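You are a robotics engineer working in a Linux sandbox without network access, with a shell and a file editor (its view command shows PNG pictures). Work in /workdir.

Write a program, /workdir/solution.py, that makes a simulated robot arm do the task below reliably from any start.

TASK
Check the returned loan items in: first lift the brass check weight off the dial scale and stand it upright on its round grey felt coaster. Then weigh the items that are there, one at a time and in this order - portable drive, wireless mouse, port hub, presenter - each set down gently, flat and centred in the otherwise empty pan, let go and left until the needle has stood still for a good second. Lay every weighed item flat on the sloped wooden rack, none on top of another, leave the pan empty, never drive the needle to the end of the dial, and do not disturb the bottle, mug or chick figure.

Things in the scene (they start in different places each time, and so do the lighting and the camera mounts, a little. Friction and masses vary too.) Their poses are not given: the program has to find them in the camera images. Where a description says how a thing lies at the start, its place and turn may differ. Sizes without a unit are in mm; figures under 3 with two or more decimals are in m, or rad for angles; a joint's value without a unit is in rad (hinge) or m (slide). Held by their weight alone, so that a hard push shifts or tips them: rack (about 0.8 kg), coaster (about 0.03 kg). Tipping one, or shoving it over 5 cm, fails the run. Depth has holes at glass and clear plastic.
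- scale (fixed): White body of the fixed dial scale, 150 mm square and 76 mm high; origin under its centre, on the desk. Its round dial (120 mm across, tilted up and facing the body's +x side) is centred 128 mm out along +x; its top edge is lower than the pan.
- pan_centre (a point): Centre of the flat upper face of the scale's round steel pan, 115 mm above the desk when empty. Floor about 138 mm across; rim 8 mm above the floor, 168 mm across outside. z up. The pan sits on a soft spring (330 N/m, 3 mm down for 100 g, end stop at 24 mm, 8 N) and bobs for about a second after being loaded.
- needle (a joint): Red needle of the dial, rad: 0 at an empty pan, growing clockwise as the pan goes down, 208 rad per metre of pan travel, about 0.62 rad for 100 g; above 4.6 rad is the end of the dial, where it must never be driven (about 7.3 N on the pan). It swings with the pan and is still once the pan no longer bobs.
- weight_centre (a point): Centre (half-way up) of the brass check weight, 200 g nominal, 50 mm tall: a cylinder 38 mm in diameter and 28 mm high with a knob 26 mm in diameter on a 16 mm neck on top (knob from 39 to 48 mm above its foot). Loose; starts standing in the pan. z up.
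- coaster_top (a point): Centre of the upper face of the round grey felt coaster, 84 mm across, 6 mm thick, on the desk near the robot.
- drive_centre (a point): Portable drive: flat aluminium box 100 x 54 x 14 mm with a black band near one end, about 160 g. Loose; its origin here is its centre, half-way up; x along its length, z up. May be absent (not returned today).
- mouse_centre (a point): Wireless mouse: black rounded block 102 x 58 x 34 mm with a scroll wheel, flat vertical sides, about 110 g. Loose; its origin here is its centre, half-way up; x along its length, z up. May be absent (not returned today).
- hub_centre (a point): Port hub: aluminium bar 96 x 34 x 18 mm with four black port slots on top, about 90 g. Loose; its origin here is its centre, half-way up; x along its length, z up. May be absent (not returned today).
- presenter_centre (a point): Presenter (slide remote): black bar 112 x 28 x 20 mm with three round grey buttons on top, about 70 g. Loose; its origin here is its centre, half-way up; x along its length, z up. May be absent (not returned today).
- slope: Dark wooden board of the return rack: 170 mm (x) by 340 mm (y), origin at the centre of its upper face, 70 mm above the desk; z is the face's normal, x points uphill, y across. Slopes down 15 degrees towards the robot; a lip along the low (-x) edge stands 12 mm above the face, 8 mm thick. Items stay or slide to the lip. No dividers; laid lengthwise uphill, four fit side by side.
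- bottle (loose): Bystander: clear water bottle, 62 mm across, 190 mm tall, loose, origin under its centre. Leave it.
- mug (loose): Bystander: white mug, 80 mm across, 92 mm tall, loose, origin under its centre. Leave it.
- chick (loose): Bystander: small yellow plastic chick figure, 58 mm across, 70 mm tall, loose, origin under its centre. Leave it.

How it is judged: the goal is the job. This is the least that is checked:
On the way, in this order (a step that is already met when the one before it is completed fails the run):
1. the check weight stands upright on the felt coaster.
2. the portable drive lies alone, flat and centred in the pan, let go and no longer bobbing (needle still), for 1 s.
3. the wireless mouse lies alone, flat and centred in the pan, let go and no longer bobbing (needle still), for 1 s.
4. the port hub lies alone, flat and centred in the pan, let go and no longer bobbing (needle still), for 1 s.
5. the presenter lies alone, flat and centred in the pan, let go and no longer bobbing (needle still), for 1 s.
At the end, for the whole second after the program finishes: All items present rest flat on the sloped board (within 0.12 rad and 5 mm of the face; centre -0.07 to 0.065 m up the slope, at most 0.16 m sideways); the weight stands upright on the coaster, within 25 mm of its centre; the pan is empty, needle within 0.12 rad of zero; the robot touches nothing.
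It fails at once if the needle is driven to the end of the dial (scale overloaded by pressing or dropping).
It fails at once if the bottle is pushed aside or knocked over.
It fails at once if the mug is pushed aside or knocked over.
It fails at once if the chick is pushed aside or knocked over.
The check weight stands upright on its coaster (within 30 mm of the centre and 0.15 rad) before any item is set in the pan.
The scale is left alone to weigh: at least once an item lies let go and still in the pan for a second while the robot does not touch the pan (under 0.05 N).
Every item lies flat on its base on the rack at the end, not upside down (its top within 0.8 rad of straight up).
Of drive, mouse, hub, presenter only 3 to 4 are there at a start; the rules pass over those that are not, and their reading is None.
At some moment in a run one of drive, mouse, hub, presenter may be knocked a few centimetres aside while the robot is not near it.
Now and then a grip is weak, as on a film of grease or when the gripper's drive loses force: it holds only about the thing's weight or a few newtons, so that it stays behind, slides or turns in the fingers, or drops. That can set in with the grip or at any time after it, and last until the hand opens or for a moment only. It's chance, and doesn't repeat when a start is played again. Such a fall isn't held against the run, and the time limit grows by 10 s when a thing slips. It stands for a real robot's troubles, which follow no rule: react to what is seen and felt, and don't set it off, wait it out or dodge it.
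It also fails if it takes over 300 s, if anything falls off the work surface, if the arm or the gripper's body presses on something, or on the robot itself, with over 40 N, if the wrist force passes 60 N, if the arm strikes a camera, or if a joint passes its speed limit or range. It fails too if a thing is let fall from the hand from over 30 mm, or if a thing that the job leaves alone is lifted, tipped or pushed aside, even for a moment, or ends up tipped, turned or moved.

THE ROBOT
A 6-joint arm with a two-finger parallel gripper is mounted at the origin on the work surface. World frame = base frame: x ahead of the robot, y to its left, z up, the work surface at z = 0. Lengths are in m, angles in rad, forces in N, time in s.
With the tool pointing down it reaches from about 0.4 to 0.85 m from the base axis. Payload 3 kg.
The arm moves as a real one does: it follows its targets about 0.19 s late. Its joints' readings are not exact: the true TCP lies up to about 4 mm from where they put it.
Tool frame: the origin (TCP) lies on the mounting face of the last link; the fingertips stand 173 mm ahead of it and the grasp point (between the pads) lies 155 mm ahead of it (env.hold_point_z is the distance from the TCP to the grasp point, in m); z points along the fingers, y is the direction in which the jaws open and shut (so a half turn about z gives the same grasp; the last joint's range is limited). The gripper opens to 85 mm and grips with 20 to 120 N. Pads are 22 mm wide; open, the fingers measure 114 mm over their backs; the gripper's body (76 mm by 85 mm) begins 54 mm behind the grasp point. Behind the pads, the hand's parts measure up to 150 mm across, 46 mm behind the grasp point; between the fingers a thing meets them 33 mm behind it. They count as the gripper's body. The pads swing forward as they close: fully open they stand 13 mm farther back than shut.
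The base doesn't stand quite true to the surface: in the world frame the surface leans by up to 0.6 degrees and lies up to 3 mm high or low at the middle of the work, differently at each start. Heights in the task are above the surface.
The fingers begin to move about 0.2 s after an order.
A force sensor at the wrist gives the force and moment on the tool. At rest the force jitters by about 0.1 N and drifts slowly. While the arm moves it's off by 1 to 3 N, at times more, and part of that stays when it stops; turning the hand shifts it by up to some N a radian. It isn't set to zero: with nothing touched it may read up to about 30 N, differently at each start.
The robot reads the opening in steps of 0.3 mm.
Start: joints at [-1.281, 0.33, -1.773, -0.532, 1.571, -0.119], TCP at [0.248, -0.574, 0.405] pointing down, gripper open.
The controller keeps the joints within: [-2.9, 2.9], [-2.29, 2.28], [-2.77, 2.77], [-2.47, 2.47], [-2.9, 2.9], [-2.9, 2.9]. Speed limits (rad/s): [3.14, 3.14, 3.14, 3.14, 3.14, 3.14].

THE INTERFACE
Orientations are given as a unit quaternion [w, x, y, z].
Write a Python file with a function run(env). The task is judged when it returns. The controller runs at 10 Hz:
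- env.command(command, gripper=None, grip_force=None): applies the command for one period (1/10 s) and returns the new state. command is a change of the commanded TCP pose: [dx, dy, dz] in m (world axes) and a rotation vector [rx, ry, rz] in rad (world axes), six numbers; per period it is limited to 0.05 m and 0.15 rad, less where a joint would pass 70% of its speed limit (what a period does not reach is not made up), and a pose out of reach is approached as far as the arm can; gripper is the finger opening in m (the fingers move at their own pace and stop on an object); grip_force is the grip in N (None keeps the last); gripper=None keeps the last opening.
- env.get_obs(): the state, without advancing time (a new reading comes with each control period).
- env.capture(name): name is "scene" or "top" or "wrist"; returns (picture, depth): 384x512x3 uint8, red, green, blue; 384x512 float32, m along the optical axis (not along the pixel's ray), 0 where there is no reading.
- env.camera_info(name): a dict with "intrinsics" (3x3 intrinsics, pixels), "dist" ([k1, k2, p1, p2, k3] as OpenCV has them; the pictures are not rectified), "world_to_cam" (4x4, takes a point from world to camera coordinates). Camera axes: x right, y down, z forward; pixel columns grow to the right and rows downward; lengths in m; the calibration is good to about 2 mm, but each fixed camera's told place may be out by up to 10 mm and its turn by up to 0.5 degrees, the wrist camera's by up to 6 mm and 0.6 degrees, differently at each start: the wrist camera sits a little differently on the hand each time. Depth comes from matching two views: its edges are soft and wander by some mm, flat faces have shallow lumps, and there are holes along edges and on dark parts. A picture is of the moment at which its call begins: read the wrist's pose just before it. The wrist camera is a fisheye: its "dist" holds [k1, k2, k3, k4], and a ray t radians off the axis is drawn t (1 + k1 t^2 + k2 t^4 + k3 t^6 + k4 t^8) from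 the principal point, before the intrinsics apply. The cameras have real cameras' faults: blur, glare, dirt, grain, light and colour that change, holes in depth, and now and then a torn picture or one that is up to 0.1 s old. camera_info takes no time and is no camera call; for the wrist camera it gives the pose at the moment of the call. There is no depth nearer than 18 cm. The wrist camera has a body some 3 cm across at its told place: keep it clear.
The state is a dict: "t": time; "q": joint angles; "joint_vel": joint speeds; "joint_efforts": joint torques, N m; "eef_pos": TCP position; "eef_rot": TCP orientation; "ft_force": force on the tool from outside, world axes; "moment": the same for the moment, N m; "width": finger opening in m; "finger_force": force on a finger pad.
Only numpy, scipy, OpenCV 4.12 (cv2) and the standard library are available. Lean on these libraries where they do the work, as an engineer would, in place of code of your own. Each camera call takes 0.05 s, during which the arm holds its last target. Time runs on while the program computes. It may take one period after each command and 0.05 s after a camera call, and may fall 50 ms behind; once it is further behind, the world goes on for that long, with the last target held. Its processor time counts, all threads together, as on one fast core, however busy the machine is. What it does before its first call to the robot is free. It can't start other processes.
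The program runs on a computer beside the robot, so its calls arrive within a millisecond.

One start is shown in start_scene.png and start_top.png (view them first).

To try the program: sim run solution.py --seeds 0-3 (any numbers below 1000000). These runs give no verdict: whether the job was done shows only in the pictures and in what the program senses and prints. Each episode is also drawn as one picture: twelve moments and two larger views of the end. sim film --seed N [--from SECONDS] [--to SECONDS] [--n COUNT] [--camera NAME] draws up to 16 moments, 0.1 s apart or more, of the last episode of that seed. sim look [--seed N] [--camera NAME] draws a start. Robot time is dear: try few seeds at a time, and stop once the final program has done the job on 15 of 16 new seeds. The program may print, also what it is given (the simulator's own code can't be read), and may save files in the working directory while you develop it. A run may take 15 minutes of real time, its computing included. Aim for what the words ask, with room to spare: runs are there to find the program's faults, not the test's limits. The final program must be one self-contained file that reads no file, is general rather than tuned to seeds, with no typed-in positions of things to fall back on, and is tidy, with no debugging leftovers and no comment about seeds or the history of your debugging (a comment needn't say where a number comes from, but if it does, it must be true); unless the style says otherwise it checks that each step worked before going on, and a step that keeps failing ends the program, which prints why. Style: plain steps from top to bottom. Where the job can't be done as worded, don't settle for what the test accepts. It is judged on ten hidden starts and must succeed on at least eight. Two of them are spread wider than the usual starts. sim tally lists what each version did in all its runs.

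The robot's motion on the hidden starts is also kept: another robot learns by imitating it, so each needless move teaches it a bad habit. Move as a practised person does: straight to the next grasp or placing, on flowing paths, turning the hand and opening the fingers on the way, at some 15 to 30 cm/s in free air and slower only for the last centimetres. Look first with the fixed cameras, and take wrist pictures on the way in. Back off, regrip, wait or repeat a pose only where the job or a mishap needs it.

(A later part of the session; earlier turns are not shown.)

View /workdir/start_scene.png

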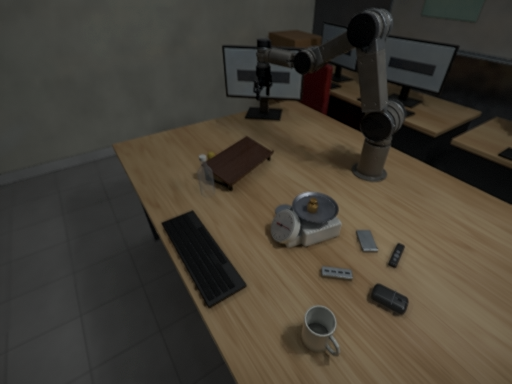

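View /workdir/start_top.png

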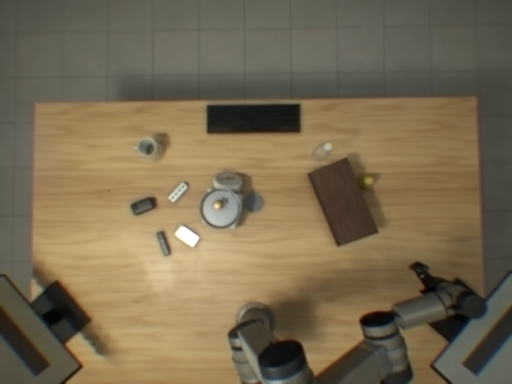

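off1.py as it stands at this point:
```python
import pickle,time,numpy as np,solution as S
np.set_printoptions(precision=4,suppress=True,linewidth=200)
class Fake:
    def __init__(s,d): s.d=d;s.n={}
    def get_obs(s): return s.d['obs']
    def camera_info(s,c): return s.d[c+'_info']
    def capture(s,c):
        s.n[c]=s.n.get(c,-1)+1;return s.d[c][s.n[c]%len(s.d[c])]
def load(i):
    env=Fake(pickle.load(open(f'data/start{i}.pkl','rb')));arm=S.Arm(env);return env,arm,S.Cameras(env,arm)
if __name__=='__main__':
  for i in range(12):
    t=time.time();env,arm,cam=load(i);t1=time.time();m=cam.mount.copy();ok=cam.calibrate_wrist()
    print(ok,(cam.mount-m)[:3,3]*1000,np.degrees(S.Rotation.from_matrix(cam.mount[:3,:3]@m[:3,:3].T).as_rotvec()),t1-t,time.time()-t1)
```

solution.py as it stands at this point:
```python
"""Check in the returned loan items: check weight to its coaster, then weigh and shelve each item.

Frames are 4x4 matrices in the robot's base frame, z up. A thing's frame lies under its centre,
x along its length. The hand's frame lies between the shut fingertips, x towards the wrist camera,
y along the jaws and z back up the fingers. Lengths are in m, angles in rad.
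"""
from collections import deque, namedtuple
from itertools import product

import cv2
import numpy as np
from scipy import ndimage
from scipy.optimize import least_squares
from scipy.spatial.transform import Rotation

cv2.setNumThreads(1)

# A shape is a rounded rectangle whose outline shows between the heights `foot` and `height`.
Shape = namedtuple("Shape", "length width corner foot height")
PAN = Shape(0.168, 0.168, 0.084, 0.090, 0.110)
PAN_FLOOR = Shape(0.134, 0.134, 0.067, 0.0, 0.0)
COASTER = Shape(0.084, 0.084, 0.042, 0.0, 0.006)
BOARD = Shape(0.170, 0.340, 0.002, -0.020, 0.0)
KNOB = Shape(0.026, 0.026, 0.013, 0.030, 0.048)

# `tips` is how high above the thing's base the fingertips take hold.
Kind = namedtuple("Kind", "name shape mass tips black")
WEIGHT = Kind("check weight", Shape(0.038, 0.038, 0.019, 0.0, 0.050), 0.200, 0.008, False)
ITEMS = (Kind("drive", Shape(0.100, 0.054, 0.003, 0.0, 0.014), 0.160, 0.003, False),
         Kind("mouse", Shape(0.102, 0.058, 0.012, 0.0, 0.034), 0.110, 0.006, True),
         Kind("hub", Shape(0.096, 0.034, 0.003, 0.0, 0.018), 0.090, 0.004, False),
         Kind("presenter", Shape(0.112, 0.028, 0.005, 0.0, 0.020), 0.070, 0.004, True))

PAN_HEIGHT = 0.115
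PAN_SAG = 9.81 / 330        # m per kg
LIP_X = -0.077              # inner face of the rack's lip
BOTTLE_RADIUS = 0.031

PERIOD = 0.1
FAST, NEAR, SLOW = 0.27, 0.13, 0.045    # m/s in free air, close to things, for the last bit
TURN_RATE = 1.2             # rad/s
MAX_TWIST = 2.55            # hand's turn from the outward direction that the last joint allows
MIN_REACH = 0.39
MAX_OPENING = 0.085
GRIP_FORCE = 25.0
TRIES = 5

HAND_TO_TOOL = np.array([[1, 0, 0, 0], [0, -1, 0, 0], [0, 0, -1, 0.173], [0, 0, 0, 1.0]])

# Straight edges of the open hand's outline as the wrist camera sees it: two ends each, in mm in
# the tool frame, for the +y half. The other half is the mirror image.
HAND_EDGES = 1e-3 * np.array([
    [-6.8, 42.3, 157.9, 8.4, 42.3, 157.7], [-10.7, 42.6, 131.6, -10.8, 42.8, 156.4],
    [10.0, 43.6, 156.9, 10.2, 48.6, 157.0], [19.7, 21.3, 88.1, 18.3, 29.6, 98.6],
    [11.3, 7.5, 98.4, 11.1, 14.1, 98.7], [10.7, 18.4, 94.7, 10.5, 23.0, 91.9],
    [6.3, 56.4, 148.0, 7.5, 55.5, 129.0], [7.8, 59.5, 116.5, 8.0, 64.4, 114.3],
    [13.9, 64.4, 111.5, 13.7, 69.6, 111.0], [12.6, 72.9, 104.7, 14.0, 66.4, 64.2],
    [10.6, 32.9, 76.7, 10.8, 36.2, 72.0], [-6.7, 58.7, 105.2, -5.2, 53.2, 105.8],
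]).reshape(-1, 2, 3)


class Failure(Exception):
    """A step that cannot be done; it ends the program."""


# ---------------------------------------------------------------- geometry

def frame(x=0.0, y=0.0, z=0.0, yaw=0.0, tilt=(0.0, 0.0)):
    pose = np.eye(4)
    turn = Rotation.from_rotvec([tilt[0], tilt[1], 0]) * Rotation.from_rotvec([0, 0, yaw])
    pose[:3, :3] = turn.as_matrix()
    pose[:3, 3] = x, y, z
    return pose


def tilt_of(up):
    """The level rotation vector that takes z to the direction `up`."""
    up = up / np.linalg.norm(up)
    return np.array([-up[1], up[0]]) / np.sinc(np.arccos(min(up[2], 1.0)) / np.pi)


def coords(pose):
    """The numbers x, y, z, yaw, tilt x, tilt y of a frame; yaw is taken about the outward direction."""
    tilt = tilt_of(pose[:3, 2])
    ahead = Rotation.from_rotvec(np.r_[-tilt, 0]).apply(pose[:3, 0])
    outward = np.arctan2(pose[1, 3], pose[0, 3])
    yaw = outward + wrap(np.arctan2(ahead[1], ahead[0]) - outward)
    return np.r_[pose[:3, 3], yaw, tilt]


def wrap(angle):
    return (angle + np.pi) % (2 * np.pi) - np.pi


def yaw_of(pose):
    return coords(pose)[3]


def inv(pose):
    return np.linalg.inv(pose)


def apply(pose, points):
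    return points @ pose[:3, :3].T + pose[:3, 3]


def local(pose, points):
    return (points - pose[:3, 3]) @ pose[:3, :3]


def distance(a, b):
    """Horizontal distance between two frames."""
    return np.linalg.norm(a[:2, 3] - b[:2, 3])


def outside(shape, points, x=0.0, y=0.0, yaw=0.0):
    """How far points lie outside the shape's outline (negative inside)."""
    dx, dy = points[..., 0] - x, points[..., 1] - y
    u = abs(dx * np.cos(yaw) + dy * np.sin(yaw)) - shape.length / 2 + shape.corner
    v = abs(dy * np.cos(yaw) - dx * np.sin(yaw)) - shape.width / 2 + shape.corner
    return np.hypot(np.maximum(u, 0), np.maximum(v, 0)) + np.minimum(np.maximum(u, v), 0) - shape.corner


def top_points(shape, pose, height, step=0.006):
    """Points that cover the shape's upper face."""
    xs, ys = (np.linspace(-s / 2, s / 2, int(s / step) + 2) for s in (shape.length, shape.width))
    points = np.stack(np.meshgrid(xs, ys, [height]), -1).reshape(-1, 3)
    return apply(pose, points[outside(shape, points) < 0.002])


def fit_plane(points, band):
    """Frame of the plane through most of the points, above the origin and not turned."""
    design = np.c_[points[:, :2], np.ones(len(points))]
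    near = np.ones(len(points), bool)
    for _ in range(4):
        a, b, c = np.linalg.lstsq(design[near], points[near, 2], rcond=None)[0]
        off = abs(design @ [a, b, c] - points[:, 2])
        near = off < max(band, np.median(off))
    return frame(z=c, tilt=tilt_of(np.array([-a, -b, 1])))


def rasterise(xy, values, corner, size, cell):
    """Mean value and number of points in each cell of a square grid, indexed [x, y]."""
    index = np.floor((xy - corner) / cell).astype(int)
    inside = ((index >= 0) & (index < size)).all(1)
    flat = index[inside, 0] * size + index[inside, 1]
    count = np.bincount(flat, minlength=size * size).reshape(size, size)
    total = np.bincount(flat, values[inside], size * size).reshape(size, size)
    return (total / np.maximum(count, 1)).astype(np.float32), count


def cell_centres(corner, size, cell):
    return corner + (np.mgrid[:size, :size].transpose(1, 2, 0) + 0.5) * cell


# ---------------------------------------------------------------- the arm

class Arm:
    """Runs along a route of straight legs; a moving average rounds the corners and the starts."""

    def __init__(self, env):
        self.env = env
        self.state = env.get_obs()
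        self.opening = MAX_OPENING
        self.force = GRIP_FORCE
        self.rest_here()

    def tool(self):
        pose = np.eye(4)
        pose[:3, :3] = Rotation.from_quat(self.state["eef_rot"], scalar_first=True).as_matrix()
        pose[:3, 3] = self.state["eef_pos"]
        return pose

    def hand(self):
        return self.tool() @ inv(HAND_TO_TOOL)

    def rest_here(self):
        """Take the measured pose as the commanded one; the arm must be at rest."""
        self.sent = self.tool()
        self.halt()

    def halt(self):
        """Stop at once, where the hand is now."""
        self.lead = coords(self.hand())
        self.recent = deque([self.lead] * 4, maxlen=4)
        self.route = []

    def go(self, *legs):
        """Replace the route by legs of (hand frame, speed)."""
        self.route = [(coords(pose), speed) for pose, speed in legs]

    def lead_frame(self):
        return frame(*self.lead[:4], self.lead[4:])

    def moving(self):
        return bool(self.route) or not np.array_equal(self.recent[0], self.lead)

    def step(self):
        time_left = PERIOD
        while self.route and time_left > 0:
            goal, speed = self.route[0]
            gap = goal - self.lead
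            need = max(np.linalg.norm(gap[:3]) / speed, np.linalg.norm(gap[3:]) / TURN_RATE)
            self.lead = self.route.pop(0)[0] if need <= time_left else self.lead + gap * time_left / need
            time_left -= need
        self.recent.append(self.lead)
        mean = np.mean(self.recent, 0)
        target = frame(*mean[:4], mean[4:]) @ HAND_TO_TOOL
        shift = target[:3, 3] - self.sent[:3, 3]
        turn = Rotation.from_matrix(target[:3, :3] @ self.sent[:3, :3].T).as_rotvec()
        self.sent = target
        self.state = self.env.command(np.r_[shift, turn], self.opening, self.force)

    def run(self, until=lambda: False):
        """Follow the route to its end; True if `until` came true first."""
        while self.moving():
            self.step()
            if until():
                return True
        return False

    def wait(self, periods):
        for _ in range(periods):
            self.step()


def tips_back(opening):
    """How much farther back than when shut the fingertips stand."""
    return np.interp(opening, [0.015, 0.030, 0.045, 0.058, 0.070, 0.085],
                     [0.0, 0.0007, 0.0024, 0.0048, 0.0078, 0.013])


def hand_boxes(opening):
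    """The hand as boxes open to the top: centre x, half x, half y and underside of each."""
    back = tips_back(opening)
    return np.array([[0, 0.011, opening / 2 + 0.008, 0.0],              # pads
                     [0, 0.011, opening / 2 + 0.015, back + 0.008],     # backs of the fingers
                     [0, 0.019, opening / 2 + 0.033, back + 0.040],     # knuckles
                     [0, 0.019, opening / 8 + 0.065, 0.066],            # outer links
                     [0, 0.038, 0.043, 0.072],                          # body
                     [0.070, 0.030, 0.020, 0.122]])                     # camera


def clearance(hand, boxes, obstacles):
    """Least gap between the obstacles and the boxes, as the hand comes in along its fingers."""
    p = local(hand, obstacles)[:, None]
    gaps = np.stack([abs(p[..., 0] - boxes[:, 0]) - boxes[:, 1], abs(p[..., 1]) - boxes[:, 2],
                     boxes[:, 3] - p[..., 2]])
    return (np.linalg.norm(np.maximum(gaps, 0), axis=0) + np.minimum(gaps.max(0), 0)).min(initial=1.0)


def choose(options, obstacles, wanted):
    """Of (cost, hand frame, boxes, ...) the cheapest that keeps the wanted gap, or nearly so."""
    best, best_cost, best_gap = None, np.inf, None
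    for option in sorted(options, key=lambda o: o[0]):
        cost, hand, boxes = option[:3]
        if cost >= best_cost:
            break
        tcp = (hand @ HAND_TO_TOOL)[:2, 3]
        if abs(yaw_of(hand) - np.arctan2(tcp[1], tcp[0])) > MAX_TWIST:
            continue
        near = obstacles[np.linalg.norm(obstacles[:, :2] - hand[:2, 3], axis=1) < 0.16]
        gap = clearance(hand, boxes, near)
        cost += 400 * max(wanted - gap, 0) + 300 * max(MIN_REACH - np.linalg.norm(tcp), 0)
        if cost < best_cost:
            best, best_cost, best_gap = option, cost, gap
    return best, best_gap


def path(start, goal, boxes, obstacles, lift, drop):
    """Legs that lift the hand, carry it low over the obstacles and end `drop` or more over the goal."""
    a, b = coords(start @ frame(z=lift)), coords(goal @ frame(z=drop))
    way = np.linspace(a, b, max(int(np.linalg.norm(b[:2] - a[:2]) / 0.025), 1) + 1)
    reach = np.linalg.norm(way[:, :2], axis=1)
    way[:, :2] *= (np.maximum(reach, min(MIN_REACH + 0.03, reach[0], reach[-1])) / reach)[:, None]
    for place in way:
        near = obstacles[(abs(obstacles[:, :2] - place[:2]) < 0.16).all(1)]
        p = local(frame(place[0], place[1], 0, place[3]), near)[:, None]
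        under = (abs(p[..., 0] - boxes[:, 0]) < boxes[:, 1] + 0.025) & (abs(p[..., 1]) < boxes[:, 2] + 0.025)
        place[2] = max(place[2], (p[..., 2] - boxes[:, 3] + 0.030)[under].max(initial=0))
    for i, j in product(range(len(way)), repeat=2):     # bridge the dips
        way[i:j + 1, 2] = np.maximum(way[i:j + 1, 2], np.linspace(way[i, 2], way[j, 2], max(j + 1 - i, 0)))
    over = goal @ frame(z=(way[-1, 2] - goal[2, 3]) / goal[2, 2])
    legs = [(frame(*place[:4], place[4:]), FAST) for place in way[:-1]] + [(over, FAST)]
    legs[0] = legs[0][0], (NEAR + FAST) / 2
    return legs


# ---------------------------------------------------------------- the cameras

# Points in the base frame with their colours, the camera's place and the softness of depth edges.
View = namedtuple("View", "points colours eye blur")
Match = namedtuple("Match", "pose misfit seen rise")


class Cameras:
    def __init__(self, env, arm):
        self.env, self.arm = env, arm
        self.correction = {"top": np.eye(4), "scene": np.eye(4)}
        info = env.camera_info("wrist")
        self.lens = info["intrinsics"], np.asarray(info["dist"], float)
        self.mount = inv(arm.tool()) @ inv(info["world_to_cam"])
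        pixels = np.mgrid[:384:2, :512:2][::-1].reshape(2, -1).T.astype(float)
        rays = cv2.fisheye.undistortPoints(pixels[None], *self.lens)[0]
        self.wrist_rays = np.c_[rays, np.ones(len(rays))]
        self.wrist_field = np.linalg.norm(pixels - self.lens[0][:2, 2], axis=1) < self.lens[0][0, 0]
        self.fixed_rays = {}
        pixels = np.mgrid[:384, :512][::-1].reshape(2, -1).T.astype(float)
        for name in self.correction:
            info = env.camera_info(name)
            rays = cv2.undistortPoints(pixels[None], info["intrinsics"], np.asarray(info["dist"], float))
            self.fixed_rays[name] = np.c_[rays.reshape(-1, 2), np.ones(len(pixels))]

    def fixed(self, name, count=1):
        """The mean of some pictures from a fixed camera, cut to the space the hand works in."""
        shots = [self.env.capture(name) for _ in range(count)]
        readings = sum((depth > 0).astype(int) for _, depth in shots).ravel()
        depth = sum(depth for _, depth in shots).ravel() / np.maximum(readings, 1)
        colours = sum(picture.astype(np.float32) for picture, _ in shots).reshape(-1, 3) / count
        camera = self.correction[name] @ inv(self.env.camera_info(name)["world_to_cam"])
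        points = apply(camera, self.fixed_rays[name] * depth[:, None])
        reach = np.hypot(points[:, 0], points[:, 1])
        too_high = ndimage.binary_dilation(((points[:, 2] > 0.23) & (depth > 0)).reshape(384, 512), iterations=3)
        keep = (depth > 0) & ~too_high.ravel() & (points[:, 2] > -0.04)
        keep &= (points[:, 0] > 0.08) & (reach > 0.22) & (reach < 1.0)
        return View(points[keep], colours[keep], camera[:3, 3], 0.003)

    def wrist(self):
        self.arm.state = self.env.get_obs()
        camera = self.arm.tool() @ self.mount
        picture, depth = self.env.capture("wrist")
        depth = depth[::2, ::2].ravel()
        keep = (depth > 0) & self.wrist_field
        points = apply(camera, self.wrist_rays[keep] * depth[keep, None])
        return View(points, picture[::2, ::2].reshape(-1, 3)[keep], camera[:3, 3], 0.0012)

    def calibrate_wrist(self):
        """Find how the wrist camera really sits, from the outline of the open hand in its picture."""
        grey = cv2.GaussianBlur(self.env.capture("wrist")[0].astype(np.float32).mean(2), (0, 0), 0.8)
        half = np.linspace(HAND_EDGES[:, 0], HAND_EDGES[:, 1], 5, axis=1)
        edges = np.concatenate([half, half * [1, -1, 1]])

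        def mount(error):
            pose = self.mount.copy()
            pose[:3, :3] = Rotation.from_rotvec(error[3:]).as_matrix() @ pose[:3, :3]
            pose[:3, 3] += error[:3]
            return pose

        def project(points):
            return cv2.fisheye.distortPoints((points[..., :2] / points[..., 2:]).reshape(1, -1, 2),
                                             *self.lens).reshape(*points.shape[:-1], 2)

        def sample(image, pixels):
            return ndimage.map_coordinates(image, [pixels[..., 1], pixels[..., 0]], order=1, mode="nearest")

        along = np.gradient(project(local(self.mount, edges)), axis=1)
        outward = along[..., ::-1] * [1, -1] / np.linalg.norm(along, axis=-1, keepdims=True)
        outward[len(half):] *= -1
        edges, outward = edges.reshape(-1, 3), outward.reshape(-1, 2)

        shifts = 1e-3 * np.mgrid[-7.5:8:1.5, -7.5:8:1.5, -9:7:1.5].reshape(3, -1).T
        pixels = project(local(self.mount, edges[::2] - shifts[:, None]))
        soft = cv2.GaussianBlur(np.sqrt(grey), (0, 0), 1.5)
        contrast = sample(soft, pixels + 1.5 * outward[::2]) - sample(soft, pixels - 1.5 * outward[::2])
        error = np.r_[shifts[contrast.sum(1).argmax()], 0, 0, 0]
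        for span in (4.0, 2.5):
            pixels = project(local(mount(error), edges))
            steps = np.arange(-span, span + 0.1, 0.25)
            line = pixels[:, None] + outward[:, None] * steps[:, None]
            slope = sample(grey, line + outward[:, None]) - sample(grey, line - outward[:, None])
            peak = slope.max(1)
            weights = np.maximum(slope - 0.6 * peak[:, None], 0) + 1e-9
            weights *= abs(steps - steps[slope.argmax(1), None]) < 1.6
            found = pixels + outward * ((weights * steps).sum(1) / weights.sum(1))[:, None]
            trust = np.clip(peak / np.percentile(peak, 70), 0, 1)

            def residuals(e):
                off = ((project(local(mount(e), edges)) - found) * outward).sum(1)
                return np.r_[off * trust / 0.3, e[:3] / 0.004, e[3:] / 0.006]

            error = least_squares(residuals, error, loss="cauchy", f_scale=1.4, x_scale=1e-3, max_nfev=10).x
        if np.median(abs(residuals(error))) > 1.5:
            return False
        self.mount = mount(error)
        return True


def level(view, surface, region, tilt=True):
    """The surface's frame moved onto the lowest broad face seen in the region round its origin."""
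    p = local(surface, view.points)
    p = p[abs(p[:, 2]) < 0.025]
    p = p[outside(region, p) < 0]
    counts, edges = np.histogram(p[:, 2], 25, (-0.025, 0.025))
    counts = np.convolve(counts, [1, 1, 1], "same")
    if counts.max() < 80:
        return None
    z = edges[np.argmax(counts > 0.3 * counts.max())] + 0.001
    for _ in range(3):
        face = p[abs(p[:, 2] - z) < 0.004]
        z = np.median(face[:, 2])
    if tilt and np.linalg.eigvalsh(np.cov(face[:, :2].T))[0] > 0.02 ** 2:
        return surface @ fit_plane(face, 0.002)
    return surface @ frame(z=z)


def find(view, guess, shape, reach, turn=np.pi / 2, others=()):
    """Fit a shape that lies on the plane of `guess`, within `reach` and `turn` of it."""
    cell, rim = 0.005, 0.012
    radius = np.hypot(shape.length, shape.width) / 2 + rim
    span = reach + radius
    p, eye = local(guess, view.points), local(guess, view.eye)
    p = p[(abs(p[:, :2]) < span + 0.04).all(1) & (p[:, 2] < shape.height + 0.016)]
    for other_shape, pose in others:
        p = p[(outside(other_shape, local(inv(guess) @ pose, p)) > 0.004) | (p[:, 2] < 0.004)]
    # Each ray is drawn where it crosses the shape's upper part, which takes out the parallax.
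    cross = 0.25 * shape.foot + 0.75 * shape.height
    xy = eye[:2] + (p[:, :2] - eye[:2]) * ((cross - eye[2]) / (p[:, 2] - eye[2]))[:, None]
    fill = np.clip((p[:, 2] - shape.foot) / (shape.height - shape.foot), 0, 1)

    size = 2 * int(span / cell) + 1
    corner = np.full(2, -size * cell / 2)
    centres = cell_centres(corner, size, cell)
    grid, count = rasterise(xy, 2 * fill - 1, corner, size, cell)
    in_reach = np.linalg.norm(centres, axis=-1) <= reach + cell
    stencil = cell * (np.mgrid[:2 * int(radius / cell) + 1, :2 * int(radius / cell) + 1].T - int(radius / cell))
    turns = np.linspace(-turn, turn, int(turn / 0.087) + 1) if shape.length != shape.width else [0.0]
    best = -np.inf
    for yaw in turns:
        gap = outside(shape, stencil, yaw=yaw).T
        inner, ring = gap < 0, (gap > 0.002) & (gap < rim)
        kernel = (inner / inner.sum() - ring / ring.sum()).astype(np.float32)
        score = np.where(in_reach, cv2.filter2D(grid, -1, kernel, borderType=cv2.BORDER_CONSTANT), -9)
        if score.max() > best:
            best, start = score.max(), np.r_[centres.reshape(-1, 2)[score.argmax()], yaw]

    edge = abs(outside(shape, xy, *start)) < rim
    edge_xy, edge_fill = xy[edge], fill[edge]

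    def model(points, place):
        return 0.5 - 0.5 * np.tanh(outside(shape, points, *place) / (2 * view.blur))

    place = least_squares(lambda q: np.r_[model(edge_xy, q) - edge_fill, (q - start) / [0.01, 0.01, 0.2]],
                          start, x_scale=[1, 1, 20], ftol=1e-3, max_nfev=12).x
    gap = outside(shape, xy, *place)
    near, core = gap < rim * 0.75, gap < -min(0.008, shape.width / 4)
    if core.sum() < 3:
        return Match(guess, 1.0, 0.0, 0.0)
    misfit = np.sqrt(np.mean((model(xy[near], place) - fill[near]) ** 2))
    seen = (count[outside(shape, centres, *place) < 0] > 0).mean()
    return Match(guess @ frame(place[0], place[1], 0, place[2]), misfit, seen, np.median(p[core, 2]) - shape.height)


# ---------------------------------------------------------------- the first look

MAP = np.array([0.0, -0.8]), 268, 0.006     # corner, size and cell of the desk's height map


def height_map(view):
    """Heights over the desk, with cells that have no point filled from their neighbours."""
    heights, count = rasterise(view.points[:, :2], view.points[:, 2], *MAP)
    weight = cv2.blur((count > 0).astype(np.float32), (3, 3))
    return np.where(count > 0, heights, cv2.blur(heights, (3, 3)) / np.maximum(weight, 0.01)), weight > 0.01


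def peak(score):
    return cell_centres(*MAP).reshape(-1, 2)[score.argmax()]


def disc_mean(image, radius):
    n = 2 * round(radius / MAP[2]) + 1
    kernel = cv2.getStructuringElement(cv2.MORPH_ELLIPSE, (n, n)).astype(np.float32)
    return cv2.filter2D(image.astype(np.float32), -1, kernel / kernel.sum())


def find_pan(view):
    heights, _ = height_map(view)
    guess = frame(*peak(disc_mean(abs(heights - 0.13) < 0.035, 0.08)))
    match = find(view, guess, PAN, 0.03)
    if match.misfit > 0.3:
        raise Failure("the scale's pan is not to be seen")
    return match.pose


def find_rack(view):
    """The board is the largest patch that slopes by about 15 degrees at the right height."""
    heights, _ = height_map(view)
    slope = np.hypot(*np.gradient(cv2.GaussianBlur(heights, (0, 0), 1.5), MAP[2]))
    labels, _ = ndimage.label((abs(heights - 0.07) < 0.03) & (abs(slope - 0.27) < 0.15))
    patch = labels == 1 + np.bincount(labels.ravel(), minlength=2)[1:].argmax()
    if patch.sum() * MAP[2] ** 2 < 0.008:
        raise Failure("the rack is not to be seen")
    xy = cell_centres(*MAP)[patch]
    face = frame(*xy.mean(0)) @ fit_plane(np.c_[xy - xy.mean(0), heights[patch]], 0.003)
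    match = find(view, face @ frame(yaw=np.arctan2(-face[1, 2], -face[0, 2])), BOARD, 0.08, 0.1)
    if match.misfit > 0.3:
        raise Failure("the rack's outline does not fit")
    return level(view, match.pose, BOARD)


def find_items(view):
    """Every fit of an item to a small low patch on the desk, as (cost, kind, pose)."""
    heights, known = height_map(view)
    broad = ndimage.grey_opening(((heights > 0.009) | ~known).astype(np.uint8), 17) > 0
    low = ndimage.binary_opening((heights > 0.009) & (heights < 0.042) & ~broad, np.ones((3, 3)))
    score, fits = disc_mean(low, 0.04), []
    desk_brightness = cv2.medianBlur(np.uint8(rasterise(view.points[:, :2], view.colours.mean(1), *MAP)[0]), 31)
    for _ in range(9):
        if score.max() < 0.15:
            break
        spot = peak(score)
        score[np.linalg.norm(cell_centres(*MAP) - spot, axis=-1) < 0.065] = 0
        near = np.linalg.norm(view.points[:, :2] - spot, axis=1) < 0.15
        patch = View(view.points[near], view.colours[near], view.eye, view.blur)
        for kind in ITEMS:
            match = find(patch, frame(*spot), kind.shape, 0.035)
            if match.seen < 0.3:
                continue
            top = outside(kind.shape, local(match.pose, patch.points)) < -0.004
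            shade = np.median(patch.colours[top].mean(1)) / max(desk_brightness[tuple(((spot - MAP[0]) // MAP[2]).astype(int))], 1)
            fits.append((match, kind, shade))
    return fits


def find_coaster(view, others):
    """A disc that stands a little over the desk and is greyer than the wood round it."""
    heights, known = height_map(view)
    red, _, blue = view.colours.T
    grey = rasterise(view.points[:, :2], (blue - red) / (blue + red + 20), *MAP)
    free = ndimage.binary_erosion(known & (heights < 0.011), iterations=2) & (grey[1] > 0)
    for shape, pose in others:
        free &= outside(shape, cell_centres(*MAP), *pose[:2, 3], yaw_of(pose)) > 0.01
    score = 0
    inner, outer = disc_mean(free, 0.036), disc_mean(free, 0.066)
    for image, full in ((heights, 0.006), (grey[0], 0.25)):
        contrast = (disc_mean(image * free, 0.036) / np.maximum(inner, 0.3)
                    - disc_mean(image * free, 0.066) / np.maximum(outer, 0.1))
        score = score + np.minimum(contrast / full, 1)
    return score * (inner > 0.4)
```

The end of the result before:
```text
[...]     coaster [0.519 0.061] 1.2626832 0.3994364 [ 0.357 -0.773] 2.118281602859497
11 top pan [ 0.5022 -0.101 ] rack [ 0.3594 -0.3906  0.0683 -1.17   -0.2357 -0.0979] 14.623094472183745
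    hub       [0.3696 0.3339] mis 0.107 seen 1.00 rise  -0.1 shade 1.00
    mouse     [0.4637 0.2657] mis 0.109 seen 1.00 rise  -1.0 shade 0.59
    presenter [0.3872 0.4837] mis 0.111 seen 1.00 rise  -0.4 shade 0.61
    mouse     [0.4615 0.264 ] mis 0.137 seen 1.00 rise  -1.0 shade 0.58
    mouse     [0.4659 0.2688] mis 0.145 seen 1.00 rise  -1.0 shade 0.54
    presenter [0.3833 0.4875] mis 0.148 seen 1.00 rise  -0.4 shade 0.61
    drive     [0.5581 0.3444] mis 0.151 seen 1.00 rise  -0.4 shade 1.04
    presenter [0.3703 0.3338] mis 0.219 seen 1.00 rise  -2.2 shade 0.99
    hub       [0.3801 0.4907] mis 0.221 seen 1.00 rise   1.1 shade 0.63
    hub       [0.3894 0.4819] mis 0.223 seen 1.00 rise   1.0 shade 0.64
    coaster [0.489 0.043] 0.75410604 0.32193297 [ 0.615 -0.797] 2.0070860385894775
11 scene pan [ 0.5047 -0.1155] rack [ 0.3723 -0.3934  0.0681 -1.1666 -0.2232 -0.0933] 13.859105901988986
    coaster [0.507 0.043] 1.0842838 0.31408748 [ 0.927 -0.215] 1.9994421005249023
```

```bash
cd /workdir; cat > off3.py <<'E'
from off1 import *
import cProfile,pstats
env,arm,cam=load(0)
def f():
    v=cam.fixed('top',3);d=S.fit_plane(v.points[abs(v.points[:,2])<.03][::9],.004)
    v=v._replace(points=S.local(d,v.points),eye=S.local(d,v.eye))
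    pan=S.find_pan(v);rack=S.find_rack(v);fits=S.find_items(v);S.find_coaster(v,[]);return pan,rack,fits
cProfile.run('pan,rack,fits=f()','/tmp/p');pstats.Stats('/tmp/p').sort_stats('tottime').print_stats(12)
for seed,fn in((0,'p1'),(2,'cal2'),(6,'cal6')):
  env,arm,cam=load(seed);cam.calibrate_wrist();pan,rack,fits=f();print('TOP',pan[:3,3],S.coords(rack))
  log,pics=pickle.load(open(f'data/{fn}.pkl','rb'))
  for tag,c,o,info,pic in pics[:17]:
    if c!='wrist':continue
    env.d['obs']=o;env.d['wrist']=[pic];t=time.process_time();v=cam.wrist();print(tag,'t',time.process_time()-t)
    def show(n,m): print('   ',n,S.coords(m.pose),'%.3f %.2f %.1f'%(m.misfit,m.seen,m.rise*1000),'t %.3f'%(time.process_time()-t))
    r=S.level(v,rack,S.BOARD)
    if r is not None:
        t=time.process_time();m=S.find(v,r,S.BOARD,.03,.05);show('rack',m)
        dk=S.level(v,S.frame(*r[:2,3]),S.Shape(.5,.5,.25,0,0));print('      above desk',S.local(dk,m.pose[:3,3])[2])
    if 'pan' in tag:
        dk=S.level(v,pan,S.Shape(.5,.5,.25,0,0));t=time.process_time();m=S.find(v,dk,S.PAN,.03);show('pan',m)
        fl=S.level(v,m.pose@S.frame(z=.11),S.PAN_FLOOR,False);t=time.process_time();show('knob',S.find(v,fl,S.KNOB,.06))
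    if 'items' in tag:
      for k in S.ITEMS:
        g=min((x for x in fits if x[1]==k),key=lambda x:x[0].misfit)[0].pose
        dk=S.level(v,g,S.Shape(.3,.3,.15,0,0))
        if dk is not None: t=time.process_time();show(k.name+str(S.coords(g)[[0,1,3]]),S.find(v,dk,k.shape,.03,.3))
E
OMP_NUM_THREADS=1 OPENBLAS_NUM_THREADS=1 python3 off3.py
```

```text
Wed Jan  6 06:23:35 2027    /tmp/p

         137964 function calls (137657 primitive calls) in 3.738 seconds

   Ordered by: internal time
   List reduced from 318 to 12 due to restriction <12>

   ncalls  tottime  percall  cumtime  percall filename:lineno(function)
      695    1.695    0.002    1.695    0.002 {filter2D}
        1    0.726    0.726    0.726    0.726 /workdir/solution.py:103(apply)
        1    0.513    0.513    1.329    1.329 /workdir/solution.py:314(fixed)
     1880    0.127    0.000    0.134    0.000 /workdir/solution.py:116(outside)
        3    0.084    0.028    0.088    0.029 {built-in method builtins.sum}
       38    0.079    0.002    2.078    0.055 /workdir/solution.py:406(find)
     4660    0.061    0.000    0.061    0.000 {method 'reduce' of 'numpy.ufunc' objects}
       44    0.029    0.001    0.043    0.001 /workdir/solution.py:142(rasterise)
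        1    0.022    0.022    2.160    2.160 /workdir/solution.py:500(find_items)
     1042    0.017    0.000    0.072    0.000 /workdir/solution.py:439(model)


TOP [0.5053 0.0851 0.    ] [ 0.5741 -0.2717  0.0679 -1.1713 -0.238  -0.0983]
amov t 0.002078045000001083
    rack [ 0.5748 -0.2782  0.0745 -1.1799 -0.2265 -0.1073] 0.142 0.37 -0.0 t 0.010
      above desk 0.07075925129148836
amov t 0.0021307930000009634
    rack [ 0.5721 -0.2741  0.0725 -1.1526 -0.2271 -0.1072] 0.157 0.64 0.0 t 0.009
      above desk 0.06971400030552312
amov t 0.001677073999999834
    rack [ 0.5724 -0.2732  0.0716 -1.1623 -0.2251 -0.1047] 0.182 0.89 -0.0 t 0.010
      above desk 0.06963696437358223
amov t 0.0015813780000009103
    rack [ 0.5712 -0.2733  0.071  -1.1651 -0.2252 -0.1047] 0.186 0.96 -0.0 t 0.010
      above desk 0.06966322062883258
amov t 0.0017024719999998439
    rack [ 0.571  -0.2732  0.0707 -1.1649 -0.2261 -0.1048] 0.184 0.97 -0.0 t 0.012
      above desk 0.06955510614750281
amov t 0.0017057099999995273
    rack [ 0.5696 -0.2722  0.0697 -1.1666 -0.2261 -0.1038] 0.203 0.99 -0.0 t 0.011
      above desk 0.06915018800783172
amov t 0.002096258999999989
    rack [ 0.5672 -0.2701  0.068  -1.1646 -0.2247 -0.1022] 0.197 0.98 -0.0 t 0.016
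      above desk 0.06806520965601405
amov t 0.001916320999999499
    rack [ 0.5667 -0.2706  0.0673 -1.1539 -0.2263 -0.1004] 0.133 0.86 0.0 t 0.013
      above desk 0.0681563071019372
amov t 0.002350558999999919
    rack [ 0.5655 -0.2713  0.0668 -1.1566 -0.2255 -0.099 ] 0.149 0.84 0.0 t 0.012
      above desk 0.06822920263801158
pan t 0.00203701599999917
    rack [ 0.565  -0.2712  0.0667 -1.1523 -0.2245 -0.0994] 0.140 0.77 0.1 t 0.013
      above desk 0.06830709127988965
    pan [ 0.4872  0.0835  0.0026 -0.      0.0109  0.0035] 0.159 0.89 -1.2 t 0.009
    knob [ 0.4797  0.0796  0.1112 -0.      0.0109  0.0035] 0.097 0.95 0.7 t 0.006
pan t 0.002044694000000291
    rack [ 0.565  -0.2712  0.0666 -1.1555 -0.2241 -0.0985] 0.142 0.77 0.0 t 0.012
      above desk 0.06836841970977599
    pan [0.4869 0.0833 0.0026 0.     0.0109 0.0034] 0.209 0.76 -1.2 t 0.008
    knob [0.4799 0.0794 0.1112 0.     0.0109 0.0034] 0.097 0.58 1.9 t 0.006
pan90 t 0.0021094369999996587
    pan [0.4891 0.0799 0.0027 0.     0.0098 0.0062] 0.209 0.81 -1.3 t 0.009
    knob [0.4791 0.0788 0.1114 0.     0.0098 0.0062] 0.137 0.86 1.5 t 0.006
items t 0.001837840999998619
    drive[ 0.4812  0.4589 -0.9949] [ 0.4686  0.458   0.0058 -1.0123  0.0095  0.0066] 0.095 0.60 -0.2 t 0.013
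    mouse[0.5088 0.2478 1.0992] [0.4948 0.2471 0.0037 1.1435 0.0089 0.0074] 0.090 0.95 -0.6 t 0.013
    hub[0.321  0.2981 0.7713] [0.3078 0.2992 0.0056 0.7864 0.0086 0.008 ] 0.134 0.41 0.3 t 0.013
    presenter[0.3872 0.2141 0.9922] [0.377  0.2143 0.0043 0.9659 0.0101 0.007 ] 0.078 0.96 0.1 t 0.012
items2 t 0.0018294530000009246
    drive[ 0.4812  0.4589 -0.9949] [ 0.4689  0.458   0.006  -1.0056  0.009   0.007 ] 0.086 0.94 -0.1 t 0.015
    mouse[0.5088 0.2478 1.0992] [0.4951 0.2473 0.0039 1.1426 0.0088 0.0078] 0.086 0.56 -0.6 t 0.013
    hub[0.321  0.2981 0.7713] [0.3091 0.3009 0.0057 0.7774 0.0089 0.0069] 0.106 0.38 -0.3 t 0.012
    presenter[0.3872 0.2141 0.9922] [0.3872 0.2141 0.0044 0.9922 0.0095 0.0082] 1.000 0.00 0.0 t 0.012
items3 t 0.001858968000000516
    drive[ 0.4812  0.4589 -0.9949] [ 0.4694  0.4578  0.0054 -1.01    0.0081  0.0076] 0.079 0.73 -0.2 t 0.014
    mouse[0.5088 0.2478 1.0992] [ 0.5088  0.2478  0.0033  1.0992 -0.      0.    ] 1.000 0.00 0.0 t 0.010
    hub[0.321  0.2981 0.7713] [ 0.321   0.2981  0.0055  0.7713 -0.      0.    ] 1.000 0.00 0.0 t 0.009
TOP [ 0.5858 -0.0667  0.    ] [ 0.5968 -0.3601  0.0677 -1.1921 -0.2333 -0.0915]
start t 0.0030898690000000784
    rack [ 0.5891 -0.3661  0.0699 -1.1968 -0.2296 -0.1016] 0.174 0.50 0.0 t 0.014
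      above desk 0.06930137022894023
pan t 0.00234157400000079
    rack [ 0.5872 -0.3575  0.0652 -1.2014 -0.2295 -0.0964] 0.091 0.59 0.0 t 0.014
      above desk 0.06765872965093665
    pan [ 0.5687 -0.0622  0.0005  0.      0.0097  0.0002] 0.185 0.93 -1.1 t 0.009
    knob [ 0.5653 -0.0701  0.1093  0.      0.0097  0.0002] 0.095 1.00 0.4 t 0.009
pan t 0.0025608179999991876
    rack [ 0.5849 -0.3598  0.065  -1.1938 -0.2275 -0.0957] 0.147 0.85 0.0 t 0.013
      above desk 0.06790384011258
    pan [ 0.5665 -0.0639  0.0006  0.      0.0121  0.0001] 0.182 0.91 -1.0 t 0.010
    knob [ 0.5648 -0.0693  0.1093  0.      0.0121  0.0001] 0.092 1.00 1.0 t 0.008
pan t 0.003488582000001017
    rack [ 0.6207 -0.3435  0.0648 -1.1986 -0.2333 -0.0915] 0.071 0.08 0.7 t 0.014
      above desk 0.06788443106689196
    pan [ 0.5684 -0.0671  0.0006 -0.      0.0124  0.0021] 0.186 0.93 -1.1 t 0.010
    knob [ 0.5642 -0.0695  0.1094 -0.      0.0124  0.0021] 0.107 1.00 1.4 t 0.008
desk t 0.002054210999999029
TOP [ 0.5556 -0.0087  0.    ] [ 0.5153 -0.3296  0.068  -1.1335 -0.2292 -0.1085]
start t 0.002389066999999301
    rack [ 0.5236 -0.3275  0.0752 -1.1314 -0.2258 -0.106 ] 0.132 0.41 0.0 t 0.013
      above desk 0.0700040628846956
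pan t 0.002185615000001917
    rack [ 0.5179 -0.3167  0.068  -1.1627 -0.2278 -0.1007] 0.070 0.46 0.0 t 0.012
      above desk 0.06724912931945667
    pan [ 0.551   0.0016  0.0026 -0.      0.0064  0.0084] 0.189 0.93 -1.4 t 0.008
    knob [ 0.5631 -0.007   0.111  -0.      0.0064  0.0084] 0.099 1.00 0.9 t 0.007
pan t 0.002085825999998292
    rack [ 0.5161 -0.3224  0.0689 -1.131  -0.2253 -0.0988] 0.144 0.77 0.0 t 0.012
      above desk 0.06828079838297503
    pan [ 0.5481 -0.0004  0.0025  0.      0.0073  0.0098] 0.194 0.93 -1.3 t 0.009
    knob [ 0.562  -0.0066  0.111   0.      0.0073  0.0098] 0.090 1.00 0.6 t 0.007
pan t 0.002085304000001287
    pan [ 0.5498 -0.0036  0.0027 -0.      0.0057  0.0117] 0.191 0.93 -1.4 t 0.010
    knob [ 0.5615 -0.0078  0.111  -0.      0.0057  0.0117] 0.083 1.00 1.2 t 0.009
desk t 0.002661199999998587
```

```bash
cd /workdir; python3 - <<'E'
s=open('solution.py').read()
s=s[:s.index("def find_items(view):")]
s=s.replace('''# A shape is a rounded rectangle whose outline shows between the heights `foot` and `height`.
Shape = namedtuple("Shape", "length width corner foot height")
PAN = Shape(0.168, 0.168, 0.084, 0.090, 0.110)
PAN_FLOOR = Shape(0.134, 0.134, 0.067, 0.0, 0.0)
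COASTER = Shape(0.084, 0.084, 0.042, 0.0, 0.006)
BOARD = Shape(0.170, 0.340, 0.002, -0.020, 0.0)
KNOB = Shape(0.026, 0.026, 0.013, 0.030, 0.048)
''','''# A shape is a rounded rectangle. It stands out from the height `foot` up to `height`, and from
# above its outline is seen at about the height `brim`.
Shape = namedtuple("Shape", "length width corner height brim foot", defaults=(0.0, 0.0, 0.0))
PAN = Shape(0.168, 0.168, 0.084, 0.110, 0.117, 0.090)
PAN_FLOOR = Shape(0.134, 0.134, 0.067)
COASTER = Shape(0.084, 0.084, 0.042, 0.006, 0.005)
BOARD = Shape(0.170, 0.340, 0.002, 0.0, -0.003, -0.020)
KNOB = Shape(0.026, 0.026, 0.013, 0.048, 0.044, 0.030)
DESK_PATCH = Shape(0.36, 0.36, 0.18)
''')
a=s.index('WEIGHT = Kind');b=s.index('PAN_HEIGHT =')
s=s[:a]+'''WEIGHT = Kind("check weight", Shape(0.038, 0.038, 0.019, 0.050), 0.200, 0.008, False)
ITEMS = (Kind("drive", Shape(0.100, 0.054, 0.003, 0.014, 0.010), 0.160, 0.003, False),
         Kind("mouse", Shape(0.102, 0.058, 0.012, 0.034, 0.025), 0.110, 0.006, True),
         Kind("hub", Shape(0.096, 0.034, 0.003, 0.018, 0.013), 0.090, 0.004, False),
         Kind("presenter", Shape(0.112, 0.028, 0.005, 0.020, 0.015), 0.070, 0.004, True))

'''+s[b:]
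s=s.replace('''    cross = 0.25 * shape.foot + 0.75 * shape.height
''','').replace("((cross - eye[2])","((shape.brim - eye[2])").replace("crosses the shape's upper part","crosses the height of the brim")
a=s.index('    size = 2 * int(span / cell) + 1');b=s.index('    edge = abs(outside')
s=s[:a]+'''    half, free = int(radius / cell) + 1, int(reach / cell) + 1
    size = 2 * (half + free) + 1
    corner = np.full(2, -size * cell / 2)
    centres = cell_centres(corner, size, cell)
    grid, count = rasterise(xy, 2 * fill - 1, corner, size, cell)
    stencil, places = centres[free:-free, free:-free], centres[half:-half, half:-half]
    away = np.linalg.norm(places, axis=-1)
    best = -np.inf
    for yaw in np.linspace(-turn, turn, 2 * int(turn / 0.17) + 1) * (turn >= 0.17):
        gap = outside(shape, stencil, yaw=yaw)
        inner, ring = gap < 0, (gap > 0.002) & (gap < rim)
        score = cv2.matchTemplate(grid, np.float32(inner / inner.sum() - ring / ring.sum()), cv2.TM_CCORR)
        score = score - away - 9 * (away > reach + cell)
        if score.max() > best:
            best, start = score.max(), np.r_[places.reshape(-1, 2)[score.argmax()], yaw]

'''+s[b:]
s=s.replace("PAN, 0.03)","PAN, 0.03, 0)").replace("BOARD, 0.08, 0.1)","BOARD, 0.08, 0)")
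s=s.replace('''        pixels = np.mgrid[:384, :512][::-1].reshape(2, -1).T.astype(float)
''','''        pixels = np.mgrid[:384, :512][::-1].reshape(2, -1).T.astype(np.float32)
''').replace("np.c_[rays.reshape(-1, 2), np.ones(len(pixels))]","cv2.convertPointsToHomogeneous(rays)[:, 0]")
a=s.index('        shots = [self.env');b=s.index('    def wrist(self)')
s=s[:a]+'''        pictures, depths = zip(*(self.env.capture(name) for _ in range(count)))
        depth = sum(depths) / np.maximum(sum(np.float32(d > 0) for d in depths), 1)
        camera = self.correction[name] @ inv(self.env.camera_info(name)["world_to_cam"])
        points = apply(np.float32(camera), self.fixed_rays[name] * depth.reshape(-1, 1))
        x, y, z = points.T.reshape(3, *depth.shape)
        by_arm = cv2.dilate(np.uint8((z > 0.23) & (depth > 0)), np.ones((7, 7)))
        keep = (depth > 0) & (by_arm == 0) & (z > -0.04) & (x > 0.08) & (abs(np.hypot(x, y) - 0.6) < 0.38)
        colours = np.mean([picture[keep] for picture in pictures], 0)
        return View(points[keep.ravel()], colours, camera[:3, 3], 0.003)

'''+s[b:]
s+='''def find_items(view):
    """Fit every kind of item to each small low patch on the desk; gives (cost, kind, pose)."""
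    heights, known = height_map(view)
    broad = ndimage.grey_opening(np.uint8((heights > 0.009) | ~known), 17) > 0
    low = ndimage.binary_opening((heights > 0.009) & (heights < 0.042) & ~broad, np.ones((3, 3)))
    score, centres, fits = disc_mean(low, 0.04), cell_centres(*MAP), []
    for _ in range(9):
        if score.max() < 0.2:
            break
        spot = peak(score)
        score[np.linalg.norm(centres - spot, axis=-1) < 0.07] = 0
        near = (abs(view.points[:, :2] - spot) < 0.13).all(1)
        patch = view._replace(points=view.points[near], colours=view.colours[near])
        brightness = patch.colours.mean(1)
        for kind in ITEMS:
            match = find(patch, frame(*spot), kind.shape, 0.035)
            top = outside(kind.shape, local(match.pose, patch.points)) < -0.004
            if match.seen > 0.4 and top.any():
                black = np.median(brightness[top]) < 0.75 * np.median(brightness)
                cost = match.misfit + 0.05 * (black != kind.black) + 10 * max(abs(match.rise) - 0.003, 0)
                fits.append((cost, kind, match.pose))
    return sorted(fits, key=lambda fit: fit[0])


def find_coaster(view, pan):
    """The disc that stands a little over the desk and is greyer than the wood round it."""
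    heights, known = height_map(view)
    red, _, blue = view.colours.T
    grey, count = rasterise(view.points[:, :2], (blue - red) / (blue + red + 20), *MAP)
    free = ndimage.binary_erosion(known & (heights < 0.011), iterations=2) & (count > 0)
    inner, outer = disc_mean(free, 0.036), disc_mean(free, 0.066)
    score = 0
    for image, full in ((heights, 0.006), (grey, 0.25)):
        contrast = (disc_mean(image * free, 0.036) / np.maximum(inner, 0.3)
                    - disc_mean(image * free, 0.066) / np.maximum(outer, 0.1))
        score = score + np.minimum(contrast / full, 1)
    score *= (inner > 0.4) & (np.linalg.norm(cell_centres(*MAP) - pan[:2, 3], axis=-1) < 0.55)
    return score.max(), frame(*peak(score))


def find_clutter(view, modelled):
    """The upper points of all that stands on the desk, but for the (shape, pose) pairs given."""
    heights, _ = height_map(view)
    points = np.dstack([cell_centres(*MAP), heights])[ndimage.binary_opening(heights > 0.012, np.ones((2, 2)))]
    for shape, pose in modelled:
        p = local(pose, points)
        points = points[(outside(shape, p) > 0.012) | (p[:, 2] > shape.height + 0.06)]
    # Only the cap of the clear bottle gives depth: its body is put under it.
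    cap = points[points[:, 2] > 0.16]
    body = Shape(2 * BOTTLE_RADIUS, 2 * BOTTLE_RADIUS, BOTTLE_RADIUS)
    while len(cap):
        same = np.linalg.norm(cap[:, :2] - cap[cap[:, 2].argmax(), :2], axis=1) < 0.05
        points = np.vstack([points, top_points(body, frame(*cap[same, :2].mean(0)), 0.17, 0.01)])
        cap = cap[~same]
    return points


class Thing:
    def __init__(self, kind, pose, on):
        self.kind, self.name, self.shape = kind, kind.name, kind.shape
        self.pose = pose
        self.on = on        # "desk", "pan", "rack" or "coaster"


class Scene:
    """Where everything is, from a first look with the fixed cameras."""

    def __init__(self, cameras):
        views = {}
        for name, count in (("top", 3), ("scene", 2)):
            view = cameras.fixed(name, count)
            onto_desk = inv(fit_plane(view.points[abs(view.points[:, 2]) < 0.03][::9], 0.004))
            cameras.correction[name] = onto_desk
            views[name] = moved(view, onto_desk)
        top = views["top"]
        self.desk = np.eye(4)
        self.pan = find_pan(top) @ frame(z=PAN_HEIGHT)
        self.rack = find_rack(top)
        shift = frame(*(self.rack - find_rack(views["scene"]))[:2, 3])
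        cameras.correction["scene"] = shift @ cameras.correction["scene"]
        side = moved(views["scene"], shift)

        loaded = self.pan @ frame(z=-WEIGHT.mass * PAN_SAG)
        self.weight = Thing(WEIGHT, find(top, loaded, KNOB, 0.05, 0).pose, "pan")
        found = {}
        for view, limit in ((top, 0.21), (side, 0.18)):
            for cost, kind, pose in find_items(view) if len(found) < len(ITEMS) else ():
                if cost < limit and kind not in found and all(distance(pose, p) > 0.04 for p in found.values()):
                    found[kind] = pose
        self.items = [Thing(kind, found[kind], "desk") for kind in ITEMS if kind in found]
        if len(self.items) < 3:
            raise Failure(f"only {len(self.items)} items are to be seen")

        score, self.coaster = find_coaster(top, self.pan)
        if score < 0.65:
            score, self.coaster = max((score, self.coaster), find_coaster(side, self.pan), key=lambda c: c[0])
        if score < 0.45:
            raise Failure("the coaster is not to be seen")
        self.coaster = self.coaster @ frame(z=COASTER.height)
        self.clutter = find_clutter(top, [(PAN_FLOOR._replace(length=0.15, width=0.15, corner=0.075), self.pan),
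                                          (BOARD, self.rack)] + [(i.shape, i.pose) for i in self.items])

    def move(self, shift, cameras):
        """Carry all that the fixed cameras saw, and will see, over to where the wrist camera puts it."""
        self.desk, self.pan, self.rack, self.coaster = (shift @ p for p in (self.desk, self.pan, self.rack, self.coaster))
        self.clutter = apply(shift, self.clutter)
        for thing in self.things():
            thing.pose = shift @ thing.pose
        for name in cameras.correction:
            cameras.correction[name] = shift @ cameras.correction[name]

    def things(self):
        return [self.weight] + self.items

    def others(self, thing):
        return [(t.shape, t.pose) for t in self.things() if t is not thing]

    def obstacles(self, thing, over=None):
        """Upper points of everything but the thing itself and the support the hand works over."""
        parts = [self.clutter] + [top_points(shape, pose, shape.height) for shape, pose in self.others(thing)]
        if over != "pan":
            parts.append(top_points(PAN, self.pan, 0.008, 0.008))
        if over != "rack":
            parts.append(top_points(BOARD, self.rack, 0.006, 0.012))
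        return np.vstack(parts)

    def desk_under(self, pose):
        return self.desk @ frame(*local(self.desk, pose[:3, 3])[:2])

    def support(self, view, on, pose):
        """The frame of the support's face under a pose, as the view shows it; None if it does not."""
        if on == "pan":
            return level(view, self.pan @ frame(z=-0.003), PAN_FLOOR, tilt=False)
        if on == "rack":
            return level(view, self.rack, BOARD._replace(length=0.14, width=0.32))
        desk = level(view, self.desk_under(pose), DESK_PATCH)
        return desk @ frame(z=COASTER.height) if on == "coaster" and desk is not None else desk

    def sight(self, view, thing, reach, turn):
        """The thing's pose on its support near where it is thought to be; None if it is not seen there."""
        face = self.support(view, thing.on, thing.pose)
        if face is None:
            return None
        shape = KNOB if thing is self.weight else thing.shape
        others = [] if thing.on == "pan" else self.others(thing)
        match = find(view, laid_on(face, thing.pose), shape, reach, 0 if shape is KNOB else turn, others)
        return match.pose if fits(match) else None


def moved(view, shift):
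    return view._replace(points=apply(shift, view.points), eye=apply(shift, view.eye))


def laid_on(face, pose):
    """The pose laid flat on a face."""
    near = inv(face) @ pose
    return face @ frame(*near[:2, 3], 0, np.arctan2(near[1, 0], near[0, 0]))


def fits(match):
    return match.misfit < 0.21 and match.seen > 0.25 and abs(match.rise) < 0.004


# ---------------------------------------------------------------- picking and placing

Grasp = namedtuple("Grasp", "cost hand boxes opening")
Spot = namedtuple("Spot", "cost hand boxes pose")


class Job:
    def __init__(self, env):
        self.arm = Arm(env)
        self.cameras = Cameras(env, self.arm)
        if not any(self.cameras.calibrate_wrist() for _ in range(TRIES)):
            raise Failure("the wrist camera does not show the hand's outline")
        self.scene = Scene(self.cameras)
        self.held = None            # the held thing's frame in the hand's
        self.grip_width = None
        self.pan_measured = False

    # ---- choosing how to take hold and where to let go

    def plan_grasp(self, thing, then_yaw, seen=None, keep=None):
        """A clear grasp across the thing, near its middle and with little turning of the hand."""
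        now = self.arm.lead[3]
        if thing is self.scene.weight:
            yaws, shifts, leans = then_yaw - yaw_of(thing.pose) + np.arange(12) * np.pi / 6, (0,), (0,)
        else:
            yaws, shifts, leans = (0, np.pi), (0, 0.012, -0.012, 0.024, -0.024, 0.036, -0.036), (0, 0.25, -0.25)
        options = []
        for yaw in yaws:
            base = thing.pose @ frame(yaw=yaw)
            turning = abs(yaw_of(base) - now) + abs(yaw_of(base) - then_yaw)
            if keep is not None and abs(yaw_of(base) - yaw_of(keep)) > np.pi / 2:
                continue
            for shift, lean in product(shifts, leans):
                height = thing.kind.tips + 0.011 * abs(lean)
                hand = base @ frame(shift, 0, height, tilt=(0, lean)) @ frame(z=-tips_back(thing.shape.width))
                for spare in (0.024, 0.016, 0.011):
                    opening = thing.shape.width + spare
                    cost = 0.3 * turning + 40 * abs(shift) + 5 * abs(lean) + 80 * (0.024 - spare)
                    boxes = hand_boxes(opening)
                    boxes[0, 3] = tips_back(thing.shape.width)
                    options.append(Grasp(cost, hand, boxes, opening))
        obstacles = self.scene.obstacles(thing, thing.on)
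        if seen is not None:
            obstacles = np.vstack([obstacles, seen])
        grasp, gap = choose(options, obstacles[local(thing.pose, obstacles)[:, 2] > 0.008], 0.012)
        if grasp is None or gap < -0.004:
            raise Failure(f"there is no room for the hand round the {thing.name}")
        return grasp

    def plan_spot(self, thing, held, on, keep=None):
        """Where to lay a thing that is held like this."""
        scene, shape = self.scene, thing.shape
        now = self.arm.lead[3]
        if on == "pan":
            floor = scene.pan @ frame(z=-thing.kind.mass * PAN_SAG)
            halfway = (now + yaw_of(scene.rack)) / 2 - yaw_of(floor)
            poses = [(abs(turn), floor @ frame(yaw=halfway + turn)) for turn in (0, 0.5, -0.5, 1, -1)]
        elif on == "coaster":
            away = (scene.coaster - scene.pan)[:2, 3] / distance(scene.coaster, scene.pan)
            poses = [(60 * shift, frame(*away * shift) @ scene.coaster @ frame(yaw=yaw))
                     for shift, yaw in product((0, 0.006, 0.012), np.arange(24) * np.pi / 12)]
        else:
            # The rack is filled from the end that is farther from the bottle, each item just off the lip.
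            tall = scene.clutter[scene.clutter[:, 2] > 0.15]
            tall = local(scene.rack, tall)
            side = np.sign(tall[np.linalg.norm(tall, axis=1).argmin(), 1]) if len(tall) else 1
            end = BOARD.width / 2 - shape.width / 2 - 0.014
            poses = [(10 * (y + end), scene.rack @ frame(LIP_X + shape.length / 2 + 0.008, side * y, 0, yaw))
                     for y, yaw in product(np.arange(-end, end, 0.004), (0, np.pi))]
        boxes = np.vstack([hand_boxes(shape.width + RELEASE), load_box(thing, held)])
        options = []
        for cost, pose in poses:
            hand = pose @ inv(held)
            turning = abs(yaw_of(hand) - (now if keep is None else yaw_of(keep)))
            options.append(Spot(cost + turning * (0.3 if keep is None else 3) * (on != "pan"), hand, boxes, pose))
        obstacles = scene.obstacles(thing, on)
        spot, gap = choose(options, obstacles[local(poses[0][1], obstacles)[:, 2] > 0.008], 0.012)
        if spot is None or gap < 0:
            raise Failure(f"there is no room for the {thing.name} on the {on}")
        return spot

    # ---- moving in

    def slipped(self):
        return self.held is not None and self.arm.state["width"] < self.grip_width - 0.003

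    def come_in(self, thing, goal, boxes, height, measure=None, opening=None):
        """Travel to `height` over the goal and start down, taking two wrist pictures on the way.

        Gives what `measure` makes of them. A late picture shows things too low, so the higher counts.
        """
        arm = self.arm
        start = arm.lead_frame()
        lift = np.clip(0.06 + thing.shape.height - local(self.rest_frame, start[:3, 3])[2], 0, 0.04)
        legs = path(start, goal, boxes, self.scene.obstacles(thing), lift, height)
        arm.go(*legs, (goal @ frame(z=min(height, thing.shape.height + 0.025)), NEAR))

        def lined_up():
            if opening is not None and distance(arm.hand(), start) > min(0.04, distance(start, goal) / 2):
                arm.opening = opening
            off = inv(goal) @ arm.hand()
            return self.slipped() or (np.hypot(*off[:2, 3]) < 0.005 and abs(off[1, 0]) < 0.05
                                      and off[2, 3] < height + 0.02 and len(arm.route) < 2)

        arm.run(until=lined_up if measure else lambda: self.slipped() or len(arm.route) < 2)
        if opening is not None:
            arm.opening = opening
        if self.slipped() or measure is None:
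            return None
        results = [measure(self.cameras.wrist())]
        arm.step()
        results.append(measure(self.cameras.wrist()))
        return max((r for r in results if r is not None), key=lambda r: r[0][2, 3], default=None)

    def lower(self, goal, over, slow_from, limit):
        """Go down onto the goal, slowly at last; False if the wrist feels more than `limit` first."""
        arm = self.arm
        above = local(goal, arm.lead[:3])[2]
        arm.go(*[(goal @ frame(z=z), NEAR) for z in (min(over, above), slow_from) if z <= above], (goal, SLOW))
        forces = [arm.state["ft_force"]]

        def stopped():
            forces.append(arm.state["ft_force"])
            return self.slipped() or (forces[-1] - np.median(forces[-12:][:6], 0)) @ goal[:3, 2] > limit

        if arm.run(until=stopped):
            arm.halt()
            return False
        return True
'''
open('solution.py','w').write(s)
E
```

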